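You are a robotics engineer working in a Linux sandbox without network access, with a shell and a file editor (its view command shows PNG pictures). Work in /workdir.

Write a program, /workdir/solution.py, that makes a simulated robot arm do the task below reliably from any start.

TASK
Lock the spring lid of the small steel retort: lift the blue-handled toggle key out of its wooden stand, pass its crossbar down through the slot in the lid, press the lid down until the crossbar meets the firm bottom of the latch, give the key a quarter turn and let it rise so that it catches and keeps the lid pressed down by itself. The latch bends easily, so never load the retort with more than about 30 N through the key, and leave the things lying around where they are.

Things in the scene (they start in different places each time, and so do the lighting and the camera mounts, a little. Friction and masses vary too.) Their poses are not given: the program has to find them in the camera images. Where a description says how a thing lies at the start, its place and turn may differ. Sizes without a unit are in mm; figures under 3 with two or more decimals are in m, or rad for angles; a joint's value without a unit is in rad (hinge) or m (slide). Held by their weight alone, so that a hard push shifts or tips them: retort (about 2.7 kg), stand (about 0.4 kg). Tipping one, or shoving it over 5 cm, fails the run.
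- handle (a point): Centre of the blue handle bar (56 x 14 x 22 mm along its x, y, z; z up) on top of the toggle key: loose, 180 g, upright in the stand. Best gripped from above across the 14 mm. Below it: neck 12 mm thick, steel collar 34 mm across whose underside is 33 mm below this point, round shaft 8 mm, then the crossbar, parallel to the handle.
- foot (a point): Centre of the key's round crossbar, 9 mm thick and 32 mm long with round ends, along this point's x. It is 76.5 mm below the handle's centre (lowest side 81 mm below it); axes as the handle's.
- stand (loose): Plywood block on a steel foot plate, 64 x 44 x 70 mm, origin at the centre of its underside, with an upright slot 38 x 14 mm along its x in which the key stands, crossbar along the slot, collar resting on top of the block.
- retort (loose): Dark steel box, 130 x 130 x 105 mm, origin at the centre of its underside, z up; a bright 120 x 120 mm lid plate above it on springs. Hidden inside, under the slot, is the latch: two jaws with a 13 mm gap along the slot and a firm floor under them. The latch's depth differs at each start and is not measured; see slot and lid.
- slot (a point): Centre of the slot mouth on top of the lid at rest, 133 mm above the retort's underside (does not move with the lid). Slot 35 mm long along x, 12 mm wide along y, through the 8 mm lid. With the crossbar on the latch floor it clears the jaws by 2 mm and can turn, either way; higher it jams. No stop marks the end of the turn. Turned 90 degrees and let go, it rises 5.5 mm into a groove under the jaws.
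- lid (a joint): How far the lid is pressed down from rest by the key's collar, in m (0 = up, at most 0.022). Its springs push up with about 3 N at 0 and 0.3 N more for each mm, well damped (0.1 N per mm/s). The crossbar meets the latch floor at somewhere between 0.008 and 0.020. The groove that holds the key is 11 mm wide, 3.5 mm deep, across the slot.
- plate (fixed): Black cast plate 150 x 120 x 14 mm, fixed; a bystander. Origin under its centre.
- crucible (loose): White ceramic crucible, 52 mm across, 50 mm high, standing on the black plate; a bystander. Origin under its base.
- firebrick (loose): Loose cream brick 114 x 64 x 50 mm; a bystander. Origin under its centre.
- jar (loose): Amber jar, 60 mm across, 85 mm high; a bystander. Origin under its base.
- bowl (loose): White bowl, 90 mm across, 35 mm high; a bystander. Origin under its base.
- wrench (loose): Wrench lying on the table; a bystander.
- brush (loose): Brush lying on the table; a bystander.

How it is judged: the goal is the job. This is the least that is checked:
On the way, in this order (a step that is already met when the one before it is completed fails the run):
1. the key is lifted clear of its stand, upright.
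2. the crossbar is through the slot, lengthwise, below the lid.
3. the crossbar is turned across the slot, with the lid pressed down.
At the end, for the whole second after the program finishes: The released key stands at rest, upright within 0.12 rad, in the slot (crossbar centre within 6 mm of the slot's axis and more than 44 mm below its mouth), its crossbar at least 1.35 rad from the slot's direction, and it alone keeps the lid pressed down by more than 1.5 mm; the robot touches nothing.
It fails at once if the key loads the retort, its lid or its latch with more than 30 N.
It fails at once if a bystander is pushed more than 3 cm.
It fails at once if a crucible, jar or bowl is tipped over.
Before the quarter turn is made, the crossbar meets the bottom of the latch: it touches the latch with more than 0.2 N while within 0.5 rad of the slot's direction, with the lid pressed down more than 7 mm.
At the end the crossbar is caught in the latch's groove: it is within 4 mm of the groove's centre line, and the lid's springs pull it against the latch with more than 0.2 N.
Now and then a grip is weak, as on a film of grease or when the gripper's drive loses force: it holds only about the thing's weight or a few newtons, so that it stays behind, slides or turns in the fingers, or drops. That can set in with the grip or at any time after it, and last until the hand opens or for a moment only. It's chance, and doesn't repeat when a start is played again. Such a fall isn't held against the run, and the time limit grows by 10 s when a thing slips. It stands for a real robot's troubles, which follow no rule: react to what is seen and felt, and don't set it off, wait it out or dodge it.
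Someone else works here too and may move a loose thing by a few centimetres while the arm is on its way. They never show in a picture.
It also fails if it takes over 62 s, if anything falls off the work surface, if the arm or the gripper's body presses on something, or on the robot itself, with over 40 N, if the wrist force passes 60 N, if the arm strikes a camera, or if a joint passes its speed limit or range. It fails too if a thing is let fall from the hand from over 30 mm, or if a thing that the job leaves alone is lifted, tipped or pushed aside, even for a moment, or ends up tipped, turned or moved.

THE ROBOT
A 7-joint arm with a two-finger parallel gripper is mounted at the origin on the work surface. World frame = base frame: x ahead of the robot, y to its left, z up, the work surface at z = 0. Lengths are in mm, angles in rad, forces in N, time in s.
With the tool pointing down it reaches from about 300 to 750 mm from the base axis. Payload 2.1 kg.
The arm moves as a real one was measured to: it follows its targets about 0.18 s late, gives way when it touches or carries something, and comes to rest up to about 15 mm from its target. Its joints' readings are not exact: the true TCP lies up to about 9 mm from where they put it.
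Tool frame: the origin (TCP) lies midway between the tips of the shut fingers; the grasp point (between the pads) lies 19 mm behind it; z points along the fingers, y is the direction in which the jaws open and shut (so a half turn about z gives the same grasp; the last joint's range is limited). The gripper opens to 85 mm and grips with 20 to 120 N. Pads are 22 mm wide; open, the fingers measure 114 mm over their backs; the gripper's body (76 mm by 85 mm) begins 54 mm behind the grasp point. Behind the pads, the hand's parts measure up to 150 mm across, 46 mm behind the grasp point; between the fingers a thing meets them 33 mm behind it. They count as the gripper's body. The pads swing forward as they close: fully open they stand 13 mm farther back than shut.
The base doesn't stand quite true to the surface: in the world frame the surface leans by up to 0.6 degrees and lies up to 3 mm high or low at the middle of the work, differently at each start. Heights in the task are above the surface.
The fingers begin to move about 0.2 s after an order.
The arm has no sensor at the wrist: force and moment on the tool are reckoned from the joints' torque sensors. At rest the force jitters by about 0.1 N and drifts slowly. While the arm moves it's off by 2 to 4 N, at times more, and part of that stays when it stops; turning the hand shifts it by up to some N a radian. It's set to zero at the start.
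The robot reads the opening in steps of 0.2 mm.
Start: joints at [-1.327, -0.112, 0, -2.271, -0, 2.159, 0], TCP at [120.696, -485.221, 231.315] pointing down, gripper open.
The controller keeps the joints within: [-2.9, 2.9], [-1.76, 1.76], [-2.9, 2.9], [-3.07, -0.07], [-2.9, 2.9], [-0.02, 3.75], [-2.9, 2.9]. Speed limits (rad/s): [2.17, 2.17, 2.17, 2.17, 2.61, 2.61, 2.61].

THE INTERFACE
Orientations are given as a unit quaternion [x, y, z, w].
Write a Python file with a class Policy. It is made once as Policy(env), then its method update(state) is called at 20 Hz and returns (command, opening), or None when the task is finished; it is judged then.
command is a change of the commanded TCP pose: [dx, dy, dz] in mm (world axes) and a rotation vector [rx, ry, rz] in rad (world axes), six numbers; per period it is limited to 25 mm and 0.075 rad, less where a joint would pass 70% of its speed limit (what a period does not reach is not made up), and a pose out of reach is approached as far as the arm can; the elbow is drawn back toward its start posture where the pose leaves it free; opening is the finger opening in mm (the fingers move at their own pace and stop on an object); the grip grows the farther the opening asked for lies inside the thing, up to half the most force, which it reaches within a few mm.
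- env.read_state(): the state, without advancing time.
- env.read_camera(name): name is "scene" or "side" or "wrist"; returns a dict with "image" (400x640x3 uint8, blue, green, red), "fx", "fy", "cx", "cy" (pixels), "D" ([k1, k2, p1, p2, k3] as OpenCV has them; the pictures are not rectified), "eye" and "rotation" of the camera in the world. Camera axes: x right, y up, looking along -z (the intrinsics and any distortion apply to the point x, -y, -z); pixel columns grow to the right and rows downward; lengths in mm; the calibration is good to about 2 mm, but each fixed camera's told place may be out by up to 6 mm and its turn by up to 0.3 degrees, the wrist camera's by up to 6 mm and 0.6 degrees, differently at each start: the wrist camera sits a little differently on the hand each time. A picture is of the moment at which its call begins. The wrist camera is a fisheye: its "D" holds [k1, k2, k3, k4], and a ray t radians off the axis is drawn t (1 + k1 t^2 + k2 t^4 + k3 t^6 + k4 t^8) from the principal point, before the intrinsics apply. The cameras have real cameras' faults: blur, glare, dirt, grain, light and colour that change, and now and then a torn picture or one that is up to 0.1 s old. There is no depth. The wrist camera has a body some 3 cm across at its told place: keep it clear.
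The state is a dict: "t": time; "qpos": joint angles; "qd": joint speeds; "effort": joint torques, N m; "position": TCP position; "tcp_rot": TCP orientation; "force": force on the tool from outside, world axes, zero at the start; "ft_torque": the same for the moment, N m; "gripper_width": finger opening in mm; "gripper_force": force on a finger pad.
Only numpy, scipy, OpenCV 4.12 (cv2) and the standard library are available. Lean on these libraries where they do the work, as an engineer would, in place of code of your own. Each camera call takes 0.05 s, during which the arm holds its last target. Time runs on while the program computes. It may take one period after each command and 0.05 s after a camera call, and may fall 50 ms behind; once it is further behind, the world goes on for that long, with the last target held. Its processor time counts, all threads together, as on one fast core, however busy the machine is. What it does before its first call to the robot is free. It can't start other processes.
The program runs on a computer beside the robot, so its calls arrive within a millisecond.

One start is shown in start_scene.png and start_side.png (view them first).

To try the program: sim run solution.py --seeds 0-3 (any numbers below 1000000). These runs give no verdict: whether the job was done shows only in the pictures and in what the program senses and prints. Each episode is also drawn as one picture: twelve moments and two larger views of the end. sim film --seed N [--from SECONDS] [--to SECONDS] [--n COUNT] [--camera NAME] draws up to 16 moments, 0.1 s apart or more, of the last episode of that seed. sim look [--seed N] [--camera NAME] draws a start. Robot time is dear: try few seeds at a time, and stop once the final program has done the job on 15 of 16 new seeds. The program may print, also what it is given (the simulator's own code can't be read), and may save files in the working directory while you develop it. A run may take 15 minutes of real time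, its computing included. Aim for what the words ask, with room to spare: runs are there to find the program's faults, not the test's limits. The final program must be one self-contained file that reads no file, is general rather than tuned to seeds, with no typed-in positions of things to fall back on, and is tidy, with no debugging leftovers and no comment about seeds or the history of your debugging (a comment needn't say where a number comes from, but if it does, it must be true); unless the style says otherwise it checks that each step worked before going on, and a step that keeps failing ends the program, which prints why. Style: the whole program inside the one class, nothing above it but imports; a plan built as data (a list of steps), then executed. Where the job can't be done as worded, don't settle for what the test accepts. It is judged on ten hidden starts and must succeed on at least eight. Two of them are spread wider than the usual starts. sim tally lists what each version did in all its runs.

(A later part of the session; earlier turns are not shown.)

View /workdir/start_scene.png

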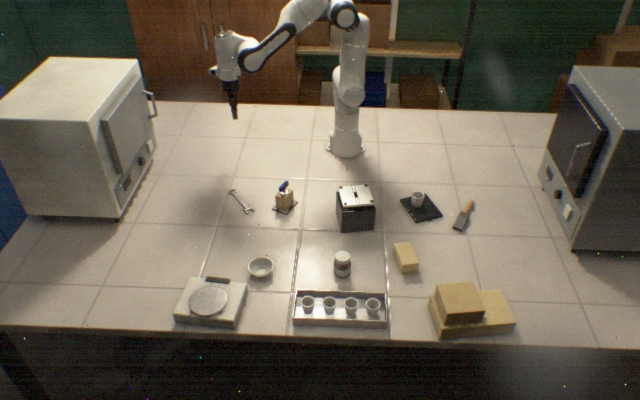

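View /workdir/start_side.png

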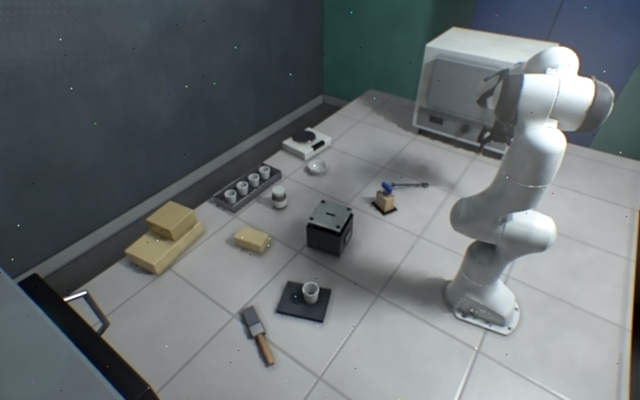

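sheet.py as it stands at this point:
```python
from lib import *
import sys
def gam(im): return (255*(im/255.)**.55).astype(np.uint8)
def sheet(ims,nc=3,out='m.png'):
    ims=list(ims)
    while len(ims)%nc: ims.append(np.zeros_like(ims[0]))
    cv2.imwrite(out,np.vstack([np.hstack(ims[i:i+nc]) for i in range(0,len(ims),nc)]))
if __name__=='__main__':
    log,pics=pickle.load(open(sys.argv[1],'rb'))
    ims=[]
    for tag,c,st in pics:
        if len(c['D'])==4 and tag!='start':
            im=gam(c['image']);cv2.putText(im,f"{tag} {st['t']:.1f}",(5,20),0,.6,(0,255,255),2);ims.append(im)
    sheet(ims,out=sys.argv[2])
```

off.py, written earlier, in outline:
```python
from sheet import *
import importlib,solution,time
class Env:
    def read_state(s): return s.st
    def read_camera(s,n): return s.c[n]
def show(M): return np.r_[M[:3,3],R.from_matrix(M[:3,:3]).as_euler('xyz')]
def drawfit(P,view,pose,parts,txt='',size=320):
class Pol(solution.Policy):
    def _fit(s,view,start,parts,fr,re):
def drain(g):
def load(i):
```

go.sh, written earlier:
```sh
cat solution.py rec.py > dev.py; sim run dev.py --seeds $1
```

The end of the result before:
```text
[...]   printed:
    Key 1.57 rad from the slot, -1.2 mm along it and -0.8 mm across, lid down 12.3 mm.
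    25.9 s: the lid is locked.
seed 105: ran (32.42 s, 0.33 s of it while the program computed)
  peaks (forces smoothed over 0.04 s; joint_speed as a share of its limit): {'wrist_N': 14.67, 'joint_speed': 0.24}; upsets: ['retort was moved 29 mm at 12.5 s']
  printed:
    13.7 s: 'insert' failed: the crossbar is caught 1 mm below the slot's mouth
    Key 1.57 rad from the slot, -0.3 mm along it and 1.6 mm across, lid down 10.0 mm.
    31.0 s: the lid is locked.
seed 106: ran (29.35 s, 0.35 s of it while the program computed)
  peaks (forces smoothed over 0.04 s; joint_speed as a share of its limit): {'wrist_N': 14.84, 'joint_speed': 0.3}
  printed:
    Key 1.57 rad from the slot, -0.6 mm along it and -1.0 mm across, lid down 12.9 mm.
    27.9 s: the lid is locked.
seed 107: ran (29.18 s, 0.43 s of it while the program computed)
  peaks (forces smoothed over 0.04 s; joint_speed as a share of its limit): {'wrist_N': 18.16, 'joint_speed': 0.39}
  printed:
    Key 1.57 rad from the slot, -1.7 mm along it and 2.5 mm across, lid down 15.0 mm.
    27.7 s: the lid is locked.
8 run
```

```bash
cd /workdir; sim run solution.py --seeds 108-115; ls -t pics | head -20
```

```text
seed 108: ran (27.27 s, 0.38 s of it while the program computed)
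  peaks (forces smoothed over 0.04 s; joint_speed as a share of its limit): {'wrist_N': 17.48, 'joint_speed': 0.36}; upsets: ['retort was moved 27 mm at 9.7 s']
  printed:
    Key 1.57 rad from the slot, -0.9 mm along it and -1.5 mm across, lid down 13.5 mm.
    25.8 s: the lid is locked.
seed 109: ran (28.0 s, 0.4 s of it while the program computed)
  peaks (forces smoothed over 0.04 s; joint_speed as a share of its limit): {'wrist_N': 17.82, 'joint_speed': 0.24}
  printed:
    Key 1.57 rad from the slot, -2.3 mm along it and -0.2 mm across, lid down 12.0 mm.
    26.5 s: the lid is locked.
seed 110: ran (28.3 s, 0.35 s of it while the program computed)
  peaks (forces smoothed over 0.04 s; joint_speed as a share of its limit): {'wrist_N': 16.79, 'joint_speed': 0.29}
  printed:
    Key 1.57 rad from the slot, -0.8 mm along it and -1.5 mm across, lid down 6.2 mm.
    26.9 s: the lid is locked.
seed 111: ran (29.96 s, 0.36 s of it while the program computed)
  peaks (forces smoothed over 0.04 s; joint_speed as a share of its limit): {'wrist_N': 15.56, 'joint_speed': 0.24}
  printed:
    Key 1.57 rad from the slot, -1.5 mm along it and 1.7 mm across, lid down 13.8 mm.
    28.5 s: the lid is locked.
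seed 112: ran (29.36 s, 0.36 s of it while the program computed)
  peaks (forces smoothed over 0.04 s; joint_speed as a share of its limit): {'wrist_N': 15.05, 'joint_speed': 0.26}
  printed:
    Key 1.57 rad from the slot, -1.2 mm along it and -1.7 mm across, lid down 15.6 mm.
    27.9 s: the lid is locked.
seed 113: ran (24.98 s, 0.28 s of it while the program computed)
  peaks (forces smoothed over 0.04 s; joint_speed as a share of its limit): {'wrist_N': 16.47, 'joint_speed': 0.24}
  printed:
    Key 1.56 rad from the slot, -1.0 mm along it and 0.4 mm across, lid down 8.6 mm.
    23.5 s: the lid is locked.
seed 114: ran (28.15 s, 0.35 s of it while the program computed)
  peaks (forces smoothed over 0.04 s; joint_speed as a share of its limit): {'wrist_N': 17.12, 'joint_speed': 0.31}
  printed:
    Key 1.55 rad from the slot, -0.2 mm along it and 2.0 mm across, lid down 11.8 mm.
    26.7 s: the lid is locked.
seed 115: ran (28.21 s, 0.26 s of it while the program computed)
  peaks (forces smoothed over 0.04 s; joint_speed as a share of its limit): {'wrist_N': 15.03, 'joint_speed': 0.24}
  printed:
    Key 1.57 rad from the slot, -0.1 mm along it and 2.1 mm across, lid down 7.7 mm.
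    26.8 s: the lid is locked.
seed 108 drawn, picture: /workdir/pics/film_45_108.png
seed 109 drawn, picture: /workdir/pics/film_45_109.png
seed 110 drawn, picture: /workdir/pics/film_45_110.png
seed 111 drawn, picture: /workdir/pics/film_45_111.png
seed 112 drawn, picture: /workdir/pics/film_45_112.png
seed 113 drawn, picture: /workdir/pics/film_45_113.png
seed 114 drawn, picture: /workdir/pics/film_45_114.png
seed 115 drawn, picture: /workdir/pics/film_45_115.png
8 run
film_45_115.png
film_45_114.png
film_45_113.png
film_45_112.png
film_45_111.png
film_45_110.png
film_45_109.png
film_45_108.png
film_37_107.png
film_37_106.png
film_37_105.png
film_37_104.png
film_37_103.png
film_37_102.png
film_37_101.png
film_37_100.png
film_29_24.png
film_29_23.png
film_29_22.png
film_26_21.png
```

```bash
cd /workdir; python3 -c "
from sheet import *
import glob
ims=[]
for s in range(100,116):
    im=cv2.imread(glob.glob(f'pics/film_*_{s}.png')[0])[675:,:600];c=cv2.resize(im[130:340,185:395],(400,400),interpolation=cv2.INTER_CUBIC);cv2.putText(c,str(s),(5,25),0,.8,(0,0,255),2);ims.append(c)
sheet(ims,4)"; sim film --seed 105 --from 12 --to 19 --n 12 --camera wrist; sim film --seed 102 --from 6.8 --to 9.5 --n 8 --camera wrist; sim tally
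```

View /workdir/m.png

```text
picture: /workdir/pics/part_0_105.png
picture: /workdir/pics/part_1_102.png
version 1, probe0.py: 2 runs, on seeds 0-1; peak wrist force 0 N, highest fall 0 mm, largest shift of a thing to be left alone 0 mm
version 2, probe1.py: 2 runs, on seeds 0-1; peak wrist force 3 N, highest fall 0 mm, largest shift of a thing to be left alone 0 mm
version 3, probe2.py: 2 runs, on seeds 2-3; peak wrist force 2 N, highest fall 0 mm, largest shift of a thing to be left alone 0 mm
version 4, dev.py: 2 runs, on seeds 1-2; peak wrist force 15 N, highest fall 0 mm, largest shift of a thing to be left alone 0 mm
version 5, dev.py: 6 runs, on seeds 4-9; peak wrist force 19 N, highest fall 11 mm, largest shift of a thing to be left alone 0 mm
version 6, dev.py: 10 runs, on seeds 10-19; peak wrist force 19 N, highest fall 0 mm, largest shift of a thing to be left alone 0 mm
version 7, dev.py: 1 runs, on seeds 20; peak wrist force 17 N, highest fall 0 mm, largest shift of a thing to be left alone 0 mm
version 8, dev.py: 1 runs, on seeds 21; peak wrist force 16 N, highest fall 14 mm, largest shift of a thing to be left alone 0 mm
version 9, dev.py: 3 runs, on seeds 22-24; peak wrist force 15 N, highest fall 0 mm, largest shift of a thing to be left alone 0 mm
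version 10, solution.py as it stands: 16 runs, on seeds 100-115; peak wrist force 18 N, highest fall 0 mm, largest shift of a thing to be left alone 0 mm
```

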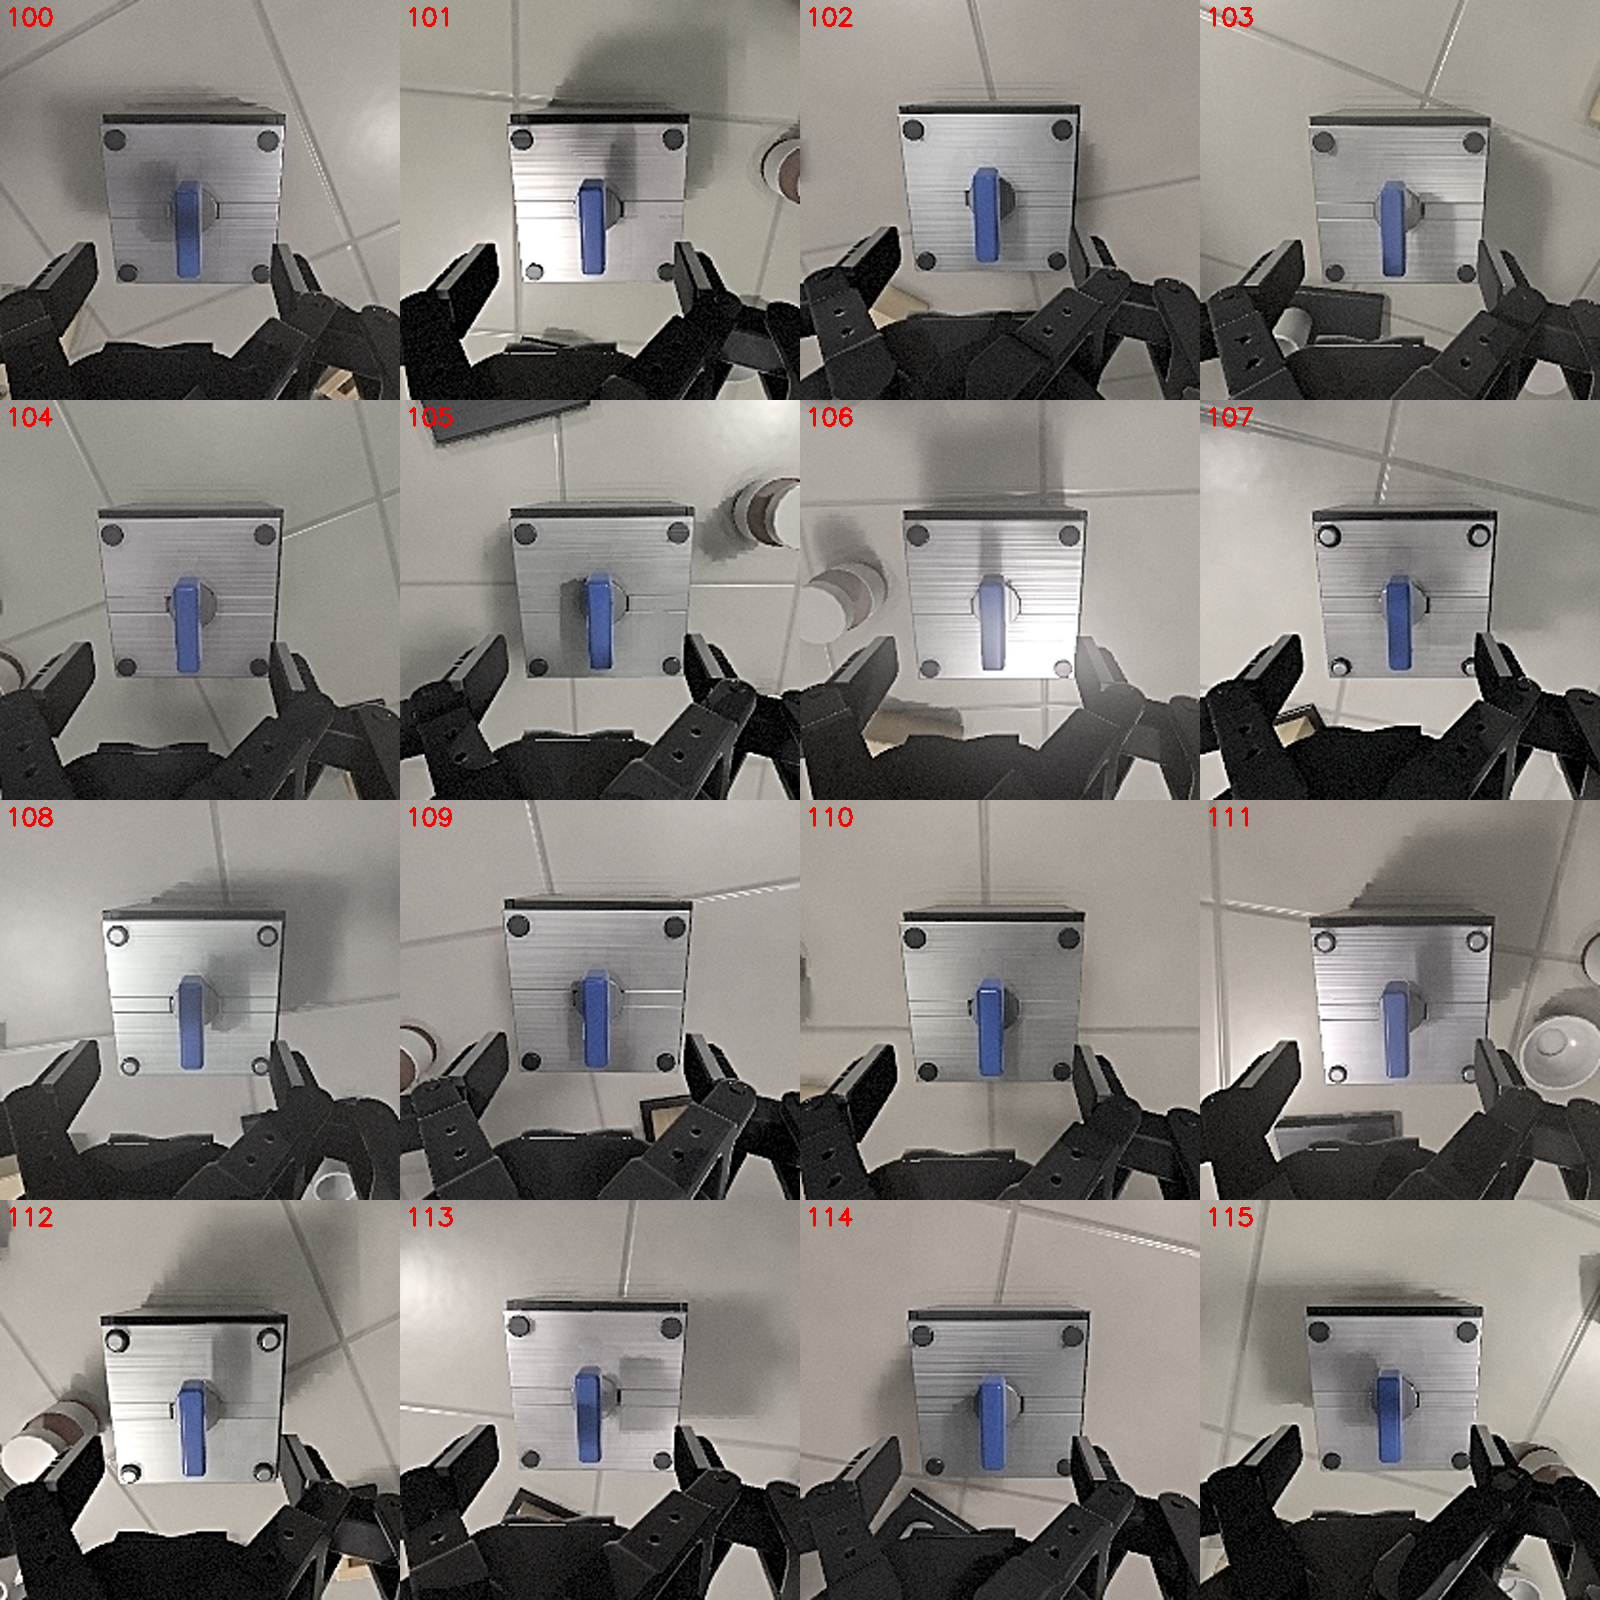

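View /workdir/pics/part_0_105.png

View /workdir/pics/part_1_102.png

```bash
cd /workdir; sed -n 340,720p solution.py; grep -n -i -e seed -e 'open(' -e pickle solution.py
```

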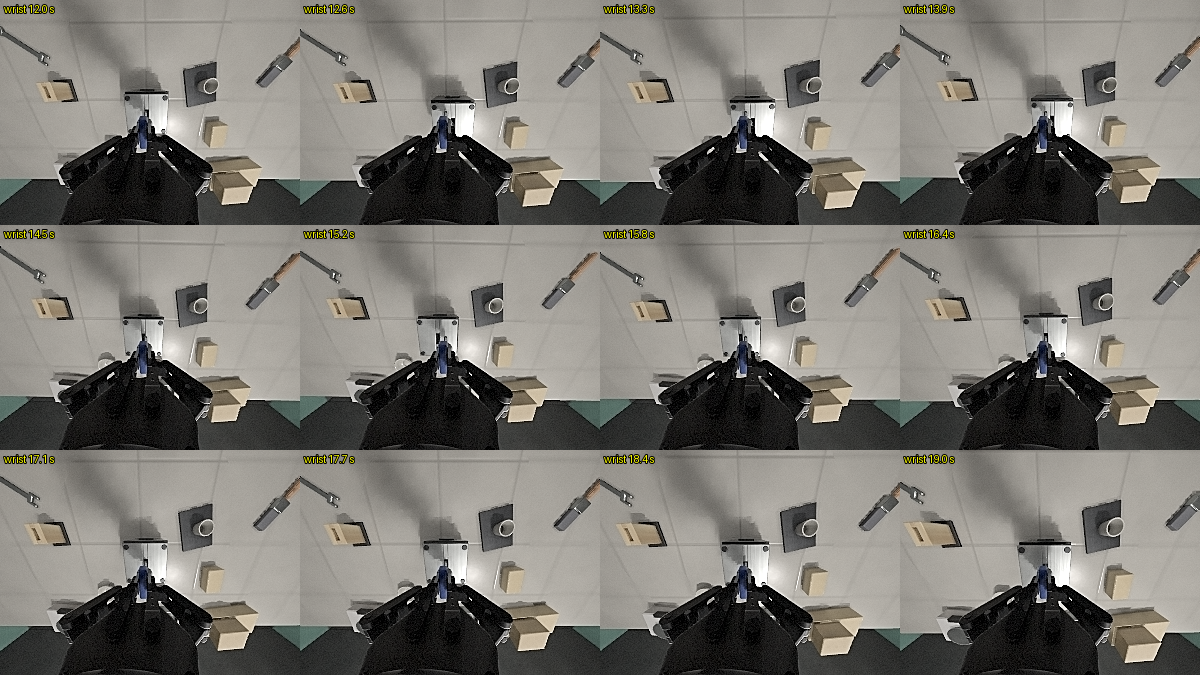

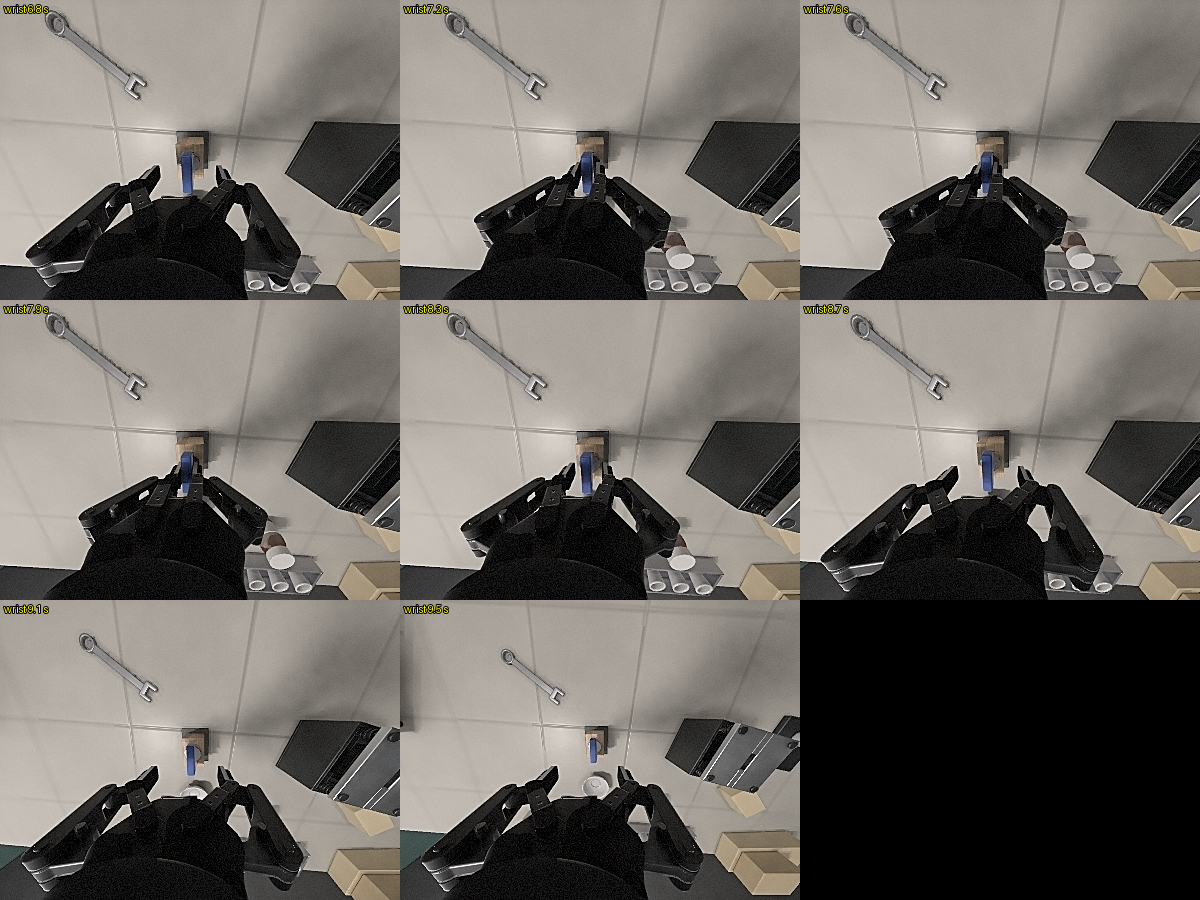

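```text
            raise self.Failed("the key has left the hand", resume="find key")
        for _ in range(2):
            grasp = self._see_grasp()
            if grasp is not None:
                self.grasp = grasp
                return
            yield
        self.key_shifted = True

    def _retry(self, measure):
        """Repeat a measurement that a torn or glaring picture may have spoilt."""
        for _ in range(3):
            try:
                return measure()
            except self.Failed:
                yield
        return measure()

    # ---------------------------------------------------------------- what is felt

    def _sense(self, state):
        self.state = state
        self.hand = self._kinematics(state["qpos"])
        if self.target is None:
            self.target, self.expected = self.hand.copy(), self.hand.copy()
            self.commanded = self._told_pose(state)
        self.history.append((state["t"], self.hand, np.array(state["force"])))

    def _force(self, count=6):
        return np.mean([force for _, _, force in list(self.history)[-count:]], axis=0)

    def _load(self):
        """Upward force on the key, relative to when it last hung free."""
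        return (self._force(2) - self.free_force)[2]

    def _pushing(self, limit):
        start = self._force()[2]
        return lambda: self._force(2)[2] - start > limit

    def _blocked(self, limit):
        start = self._force()
        return lambda: np.linalg.norm(self._force(2) - start) > limit

    def _holding(self):
        return 10 < self.state["gripper_width"] < 18

    def _lost(self):
        return not self._holding()

    def _firm(self):
        return self._holding() and self.state["gripper_force"] > self.FIRM_GRIP

    def _key_in_slot_frame(self):
        return np.linalg.inv(self.slot) @ self.hand @ self.grasp

    def _foot(self):
        return self._apply(self._key_in_slot_frame(), np.array([0, 0, -self.FOOT]))

    def _lid_depth(self):
        return self.COLLAR - self._key_in_slot_frame()[2, 3]

    def _key_angle(self):
        return self._yaw(self._key_in_slot_frame())

    # ---------------------------------------------------------------- motion

    def _command(self):
        """Step toward the target. On servoed axes a PID term works against the joints' friction."""
        then, hand_then, _ = self.history[max(-2, -len(self.history))]
        elapsed = max(self.state["t"] - then, self.PERIOD)
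        error = self._difference(self.expected, self.hand)
        rate, self.error = (error - self.error) / elapsed, error
        stuck = 1 / (1 + (self._difference(self.hand, hand_then) / elapsed / np.repeat((2, 0.01), 3)) ** 2)
        # In contact small errors cannot be removed, and summing them would only strain the key.
        slack = np.repeat((0.7, 0.004), 3) * (not self.servo[2])
        growth = (self.GAIN_I + self.GAIN_STUCK * stuck) * (error - np.clip(error, -slack, slack))
        limit = np.repeat((15, 0.08), 3)
        self.bias = np.clip(self.bias + self.servo * growth, -limit, limit)
        correction = self.bias + self.servo * (self.GAIN_P * error + self.GAIN_D * rate)
        misreading = self._difference(self._told_pose(self.state), self.hand)
        wanted = self._shifted(self.target, misreading + correction)
        step = self._difference(wanted, self.commanded)
        step /= max(1, np.linalg.norm(step[:3]) / 24, np.linalg.norm(step[3:]) / 0.07)
        self.commanded = self._shifted(self.commanded, step)
        share = 1 - np.exp(-elapsed / self.LAG)
        self.expected = self._shifted(self.expected, share * self._difference(self.target, self.expected))
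        return step

    def _move(self, goal, speed=300, spin=0.8, servo=False, stop=None):
        """Move the target smoothly to the goal. Returns True if `stop` ended the move early.

        `servo` says which of the six axes are servoed on the way.
        """
        self.servo[:] = servo
        start = self.target
        way = self._difference(goal, start)
        duration = 0.15 + 1.2 * np.hypot(np.linalg.norm(way[:3]) / speed, np.linalg.norm(way[3:]) / spin)
        count = int(duration / self.PERIOD)
        pace = np.minimum(1, 4 * np.minimum(np.arange(1, count + 1), np.arange(count, 0, -1)) / count)
        for share in np.cumsum(pace) / pace.sum():
            self.target = self._shifted(start, share * way)
            reach = (1 - share) * np.hypot(*start[:2, 3]) + share * np.hypot(*goal[:2, 3])
            self.target[:2, 3] *= reach / np.hypot(*self.target[:2, 3])  # swing round the base, not past it
            if not self.servo.any() and np.linalg.norm(way[:3]) > 8:
                self.bias *= 0.8
            yield
            if stop and stop():
                return True
        return False

    def _wait(self, seconds):
        for _ in range(round(seconds / self.PERIOD)):
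            yield

    def _still(self):
        change = self._difference(self.hand, self.history[-3][1])
        return np.linalg.norm(change[:3]) < 0.6 and np.linalg.norm(change[3:]) < 0.004

    def _pause(self):
        """Wait for the arm to stop, so that a late picture still matches the joint readings."""
        yield from self._wait(0.2)
        for _ in range(20):
            if self._still():
                return
            yield

    def _settle(self, tolerance):
        yield from self._wait(0.15)
        self.servo[:] = 1
        for _ in range(40):
            error = self._difference(self.target, self.hand)
            if (self._still() and np.linalg.norm(error[:3] * (1, 1, 0.5)) < tolerance
                    and np.linalg.norm(error[3:]) < 0.012 * tolerance):
                return
            yield

    def _hand_over(self, key, height):
        """The hand's pose `height` above its grip on a standing key."""
        return self._raised(key, height - self.GRASP_DEPTH) @ self.flip

    def _key_at(self, place, height, angle=0.0, hand_height=None):
        """The hand's pose that holds the handle `height` over a place, turned by `angle`."""
        pose = place @ self._pose((0, 0, height), (0, 0, angle)) @ np.linalg.inv(self.grasp)
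        if hand_height is not None:
            pose[2, 3] = hand_height
        return pose

    # ---------------------------------------------------------------- what is seen

    def _view(self, name):
        state = self.env.read_state()
        shot = self.env.read_camera(name)
        hand = self._kinematics(state["qpos"])
        pose = self._pose(shot["eye"], Rotation.from_quat(shot["rotation"]).as_rotvec()) @ self.flip
        if name == "wrist":
            pose = hand @ np.linalg.inv(self._told_pose(state)) @ pose @ self.mount
        matrix = np.array([[shot["fx"], 0, shot["cx"]], [0, shot["fy"], shot["cy"]], [0, 0, 1]])
        return self.View(shot["image"], matrix, np.array(shot["D"], float), pose, hand)

    def _see_key(self):
        """The pose of the standing key, from the outline of its handle.

        The fit starts from known heights, since an end face that mirrors the lid would mislead a free one.
        """
        view = self._view("wrist")
        regions = (lambda p, eye: self._handle_edges(p, eye) & (np.abs(p[:, 0]) < 27),
                   lambda p, eye: (p[:, 0] < -27) & (np.abs(p[:, 1]) < 6),
                   lambda p, eye: (p[:, 0] > 27) & (np.abs(p[:, 1]) < 6))
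        parts = [self.Part(image, self.handle_body, 120, contrast, region, 0.7)
                 for image, contrast in ((self._blue(view), -1), (self._colour(view), 0)) for region in regions]
        points = self._grid(self.key[:2, 3], (110, 110), self.key[2, 3] + 5, 1.0)
        patch = self._patch_pose(points[self._blue_patch(self._top_view(view, points), 300)])
        starts = [self._facing(pose, self._yaw(view.hand)) for pose in (self._raised(patch, -5), self.key)]
        if self.key_in_slot:  # the springs may have lifted it since it was let go
            starts.append(self._raised(starts[1], self.slot[2, 3] + self.COLLAR - self.key[2, 3]))
        moves = list(itertools.product(range(-8, 9), range(-6, 7), (0,), (0,), (0,), np.arange(-0.15, 0.16, 0.05)))
        fits = []
        for start in starts:
            level = self._pose(start[:3, 3], (0, 0, self._yaw(start)))
            fits.append(self._fit(view, self._best_start(view, level, parts, moves), parts,
                                  (3, 3, 3, 1e-4, 1e-4, 0.1), (4, 2)))
        key, quality = max(fits, key=lambda fit: self._scores(view, fit[0], parts, [np.zeros(6)])[0])
        side, *ends = np.reshape(quality, (2, 3)).max(axis=0)
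        if side < 0.4 or max(ends) < 0.6:
            raise self.Failed("no upright handle is seen")
        return key

    def _held_handle(self, view):
        return self.Part(self._blue(view), self.handle_body, 160, -1,
                         lambda p, eye: self._handle_edges(p, eye) & (p[:, 0] < -12), 0.7)

    def _see_grasp(self):
        """The key's pose in the hand, refined by the handle's near end; None if it has moved."""
        view = self._view("wrist")
        key, quality = self._fit(view, view.hand @ self.grasp, [self._held_handle(view)],
                                 (3, 0.2, 0.2, 1e-4, 1e-4, 1e-3), (6, 3))
        grasp = np.linalg.inv(view.hand) @ key
        return grasp if quality[0] > 0.4 and abs(grasp[0, 3] - self.grasp[0, 3]) < 1.5 else None

    def _see_shifted_grasp(self):
        """The key's pose in the hand after it may have slid and swung between the pads."""
        view = self._view("wrist")
        handle = self._held_handle(view)
        matt = cv2.morphologyEx(self._gray(view), cv2.MORPH_OPEN, np.ones((7, 7)))
        crossbar = self.Part(matt, self.crossbar_body, 70, 0, lambda p, eye: p[:, 0] < -9)
        slides = itertools.product(np.arange(-8, 8.1, 0.7), (0,), np.arange(-24, 10, 1.5), (0,), (0,), (0,))
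        key = self._best_start(view, view.hand @ self.grasp, [handle], list(slides))
        key, _ = self._fit(view, key, [handle], (3, 0.2, 3, 1e-4, 1e-4, 1e-3), (4, 2))
        end = np.array([-28, 0, -9])
        swings = [(*(end - self._apply(self._pose(rotvec=(0, pitch, 0)), end)), 0, pitch, 0)
                  for pitch in np.arange(-0.2, 0.201, 0.008)]
        key = self._best_start(view, key, [crossbar], swings)
        key, quality = self._fit(view, key, [handle, crossbar], (2, 0.2, 2, 0.003, 0.02, 1e-3), (3, 2))
        if quality[0] < 0.4:
            raise self.Failed("the handle is not seen between the fingers")
        return np.linalg.inv(view.hand) @ key

    def _see_lid(self):
        """The slot's pose, from the outlines of the slot and the four screw heads."""
        view = self._view("wrist")
        gray = self._gray(view)
        parts = [self.Part(gray, body, 24, 1) for body in self.screw_bodies]
        parts.append(self.Part(gray, self.slot_body, 60, 1, lambda p, eye: p[:, 0] < -4))
        moves = list(itertools.product(range(-6, 7, 2), range(-6, 7, 2), (-4, 0, 4), (0,), (0,), (-0.04, 0, 0.04)))

        def starts():
            yield self._pose(self.slot[:3, 3], (0, 0, self._yaw(self.slot)))
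            for pose in self._search_lid([view], self.slot[:2, 3], (150, 150), self.slot[2, 3], 2.0)[:6]:
                yield self._facing(pose, self._yaw(self.slot))

        for start in starts():
            slot, quality = self._fit(view, self._best_start(view, start, parts, moves), parts,
                                      (10, 10, 10, 0.003, 0.003, 0.1), (5, 3, 2))
            if sorted(quality[:4])[1] > 0.6 and quality[4] > 0.5:
                return slot
        raise self.Failed("the lid is not seen clearly")

    @staticmethod
    def _handle_edges(points, eye):
        """Leave out the lower edges of the long sides: seen at a glancing angle they lose their colour."""
        return (points[:, 2] > 0) | (np.abs(points[:, 1]) < 5.5) | (points[:, 1] * eye[1] < 0)

    def _search_lid(self, views, centre, half, height, scale):
        """Poses of the lid's pattern in top views, four dark screws around a dark slot; the likeliest first."""
        points = self._grid(centre, half, height, scale)
        size = int(22 / scale) | 1
        maps = []
        for view in views:
            gray = cv2.cvtColor(self._top_view(view, points), cv2.COLOR_BGR2GRAY).astype(np.float32)
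            gray = cv2.GaussianBlur(np.log(gray + 10), (0, 0), 0.8)
            dark = cv2.morphologyEx(gray, cv2.MORPH_BLACKHAT, np.ones((size, size), np.uint8))
            dark = np.log(np.minimum(cv2.GaussianBlur(dark, (0, 0), 2.5 / scale), 0.6) + 0.04)
            maps.append(np.pad(dark, 40, constant_values=np.log(0.04)))
        marks = [(*screw, 1) for screw in self.SCREWS] + [(x, 0, 0.7) for x in (-12, 0, 12)]
        marks += [(x, y, -0.4) for x in (-12, 12) for y in (-16, 16)] + [(0, y, -0.4) for y in (-16, 16)]
        rows, columns = points.shape[:2]
        found = []
        for yaw in np.arange(0, np.pi, 0.07):
            turn = self._pose(rotvec=(0, 0, yaw))[:2, :2]
            total = 0
            for dark in maps:
                score = np.zeros((rows, columns), np.float32)
                for x, y, weight in marks:
                    row, column = 40 + np.round(turn @ (x, y) / scale).astype(int)
                    score += weight * dark[row:row + rows, column:column + columns]
                # Several cameras disagree by some millimetres.
                total = total + (score if len(maps) == 1 else cv2.dilate(score, np.ones((7, 7))) + 0.1 * score)
            found.append((total.max(), self._pose(points.reshape(-1, 3)[total.argmax()], (0, 0, yaw))))
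        return [pose for _, pose in sorted(found, key=lambda entry: -entry[0])]

    def _search_key(self, views, centre, half):
        """The place at the standing handle's height that looks blue in both fixed cameras."""
        points = self._grid(centre, half, self.STAND_HEIGHT + self.COLLAR, 2.5)
        score = 1
        for view in views:
            blue = np.maximum(self._blueness(self._top_view(view, points)) - 0.1, 0)
            score = score * cv2.GaussianBlur(blue, (0, 0), 2)
        if score.max() < 1e-3:
            raise self.Failed("the key is not seen standing")
        peak = points.reshape(-1, 3)[score.argmax()]
        return self._patch_pose(points[(score > 0.3 * score.max()) & (np.linalg.norm(points - peak, axis=2) < 50)])

    def _blue_patch(self, image, least_area):
        mask = (self._blueness(cv2.GaussianBlur(image, (0, 0), 1)) > 0.25).astype(np.uint8)
        count, labels, stats, _ = cv2.connectedComponentsWithStats(mask)
        if count < 2 or stats[1:, cv2.CC_STAT_AREA].max() < least_area:
            raise self.Failed("the blue handle is not seen")
        return labels == 1 + stats[1:, cv2.CC_STAT_AREA].argmax()

    @staticmethod
    def _blueness(image):
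        """Excess of blue relative to brightness, with the light's colour taken out."""
        light = np.percentile(image[::4, ::4].reshape(-1, 3), 70, axis=0) + 1
        colour = image / light.astype(np.float32)
        return (colour[..., 0] - colour[..., 1:].max(axis=2)) / (colour.mean(axis=2) + 0.2)

    @staticmethod
    def _colour(view):
        return cv2.GaussianBlur(view.image.astype(np.float32), (0, 0), 0.7)

    def _blue(self, view):
        return self._colour(view) @ np.float32((1, -0.5, -0.5))

    def _gray(self, view):
        return cv2.cvtColor(self._colour(view), cv2.COLOR_BGR2GRAY)

    @staticmethod
    def _grid(centre, half, height, scale):
        x, y = np.meshgrid(*[np.arange(c - h, c + h, scale) for c, h in zip(centre, half)], indexing="ij")
        return np.dstack([x, y, np.full_like(x, height)])

    def _top_view(self, view, points):
        """The picture as it falls on a grid of world points."""
        coarse = cv2.resize(points, None, fx=0.25, fy=0.25)
        pixels = self._project(view, np.eye(4), coarse.reshape(-1, 3)).reshape(*coarse.shape[:2], 2)
        pixels = cv2.resize(pixels.astype(np.float32), None, fx=4, fy=4)
        pixels = cv2.copyMakeBorder(pixels, 0, 4, 0, 4, cv2.BORDER_REPLICATE)[:points.shape[0], :points.shape[1]]
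        return cv2.remap(view.image, pixels, None, cv2.INTER_LINEAR)

    def _project(self, view, pose, points):
        local = self._apply(np.linalg.inv(view.pose) @ pose, points)
        project = cv2.fisheye.projectPoints if len(view.D) == 4 else cv2.projectPoints
        return project(local[None], np.zeros(3), np.zeros(3), view.K, view.D)[0].reshape(-1, 2)

    def _outline(self, view, pose, part):
        """The visible points on a part's outline, and the outward normals in the picture."""
        to_camera = np.linalg.inv(view.pose) @ pose
        local = self._apply(to_camera, part.body)
        hull = cv2.convexHull((1000 * local[:, :2] / local[:, 2:]).astype(np.float32), returnPoints=False)[:, 0]
        loop = part.body[np.append(hull, hull[0])]
        arc = np.append(0, np.cumsum(np.linalg.norm(np.diff(self._project(view, pose, loop), axis=0), axis=1)))
        samples = np.linspace(0, arc[-1], part.count, endpoint=False)
        behind, points, ahead = (np.column_stack([np.interp((samples + shift) % arc[-1], arc, axis) for axis in loop.T])
                                 for shift in (-1, 0, 1))
        tangents = self._project(view, pose, ahead) - self._project(view, pose, behind)
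        normals = tangents[:, ::-1] * (1, -1) / np.linalg.norm(tangents, axis=1, keepdims=True)
        keep = part.visible(points, np.linalg.inv(to_camera)[:3, 3]) if part.visible else slice(None)
        if len(points[keep]) == 0:
            raise self.Failed("an outline is out of sight")
        return points[keep], normals[keep]

    @staticmethod
    def _contrast(part, pixels, normals):
        """The image's step along the normals, positive where it has the part's sign."""
        outer, inner = (cv2.remap(part.image, (pixels + side * normals).astype(np.float32), None, cv2.INTER_LINEAR)
                        for side in (0.75, -0.75))
        if part.contrast:
            return part.contrast * (outer - inner)
        return np.linalg.norm(np.atleast_3d(outer - inner), axis=2)

    def _scores(self, view, pose, parts, moves):
        """How much contrast lies under the outlines after each small move of the pose. Parts count equally."""
        moves = np.array(moves, float)
        turns = Rotation.from_rotvec(moves[:, 3:]).as_matrix()
        scores = 0
        for part in parts:
            points, normals = self._outline(view, pose, part)
            moved = points @ turns.transpose(0, 2, 1) + moves[:, None, :3]
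            pixels = self._project(view, pose, moved.reshape(-1, 3)).reshape(len(moves), -1, 2)
            scores = scores + np.sqrt(np.maximum(self._contrast(part, pixels, normals), 0)).mean(axis=1)
        return scores

    def _best_start(self, view, pose, parts, moves):
        move = moves[self._scores(view, pose, parts, moves).argmax()]
        return pose @ self._pose(move[:3], move[3:])

    def _fit(self, view, start, parts, freedom, reaches):
        """Fit a pose to the edges found within `reaches` pixels of the parts' outlines.

        `freedom` is how far each of the six coordinates is likely to be from `start`.
        Returns the pose and, for each part, the share of its outline that lies on an edge.
        """
        freedom = np.array(freedom, float)
        change = np.zeros(6)

        def moved(change):
            return start @ self._pose(change[:3] * freedom[:3], change[3:] * freedom[3:])

        for reach in reaches:
            pose, offsets, found = moved(change), np.arange(-reach, reach + 0.1, 0.25), []
            for part in parts:
```

```bash
cd /workdir; python3 -c "
from off import *
L,_=load(130079)
for step in('press','turn'):
    l=[l for l in L if l['step']==step][-25];P=Pol(Env());P._sense(l);P.slot,P.grasp,P.target=l['slot'],l['grasp'],l['target'];drain(P._back_off())
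    print(step,'depth %.1f angle %.2f'%(P._lid_depth(),P._key_angle()),'target-hand',P._difference(P.target,P.hand))
"; mkdir -p dev; mv probe*.py t[0-9]*.py z.py lib.py fit.py sheet.py off.py rv.py rec.py inj.py ed.py dev.py go.sh d cal.pkl a.png b.png m.png 13*.png dev/; rm -rf __pycache__; ls; sim tally | tail -1
```

```text
press depth 11.5 angle 0.00 target-hand [-0.709 -0.018 11.496  0.     0.005  0.   ]
turn depth 11.9 angle -1.02 target-hand [-1.159  0.761  3.    -0.     0.008  0.   ]
dev
pics
solution.py
start_scene.png
start_side.png
version 10, solution.py as it stands: 16 runs, on seeds 100-115; peak wrist force 18 N, highest fall 0 mm, largest shift of a thing to be left alone 0 mm
```

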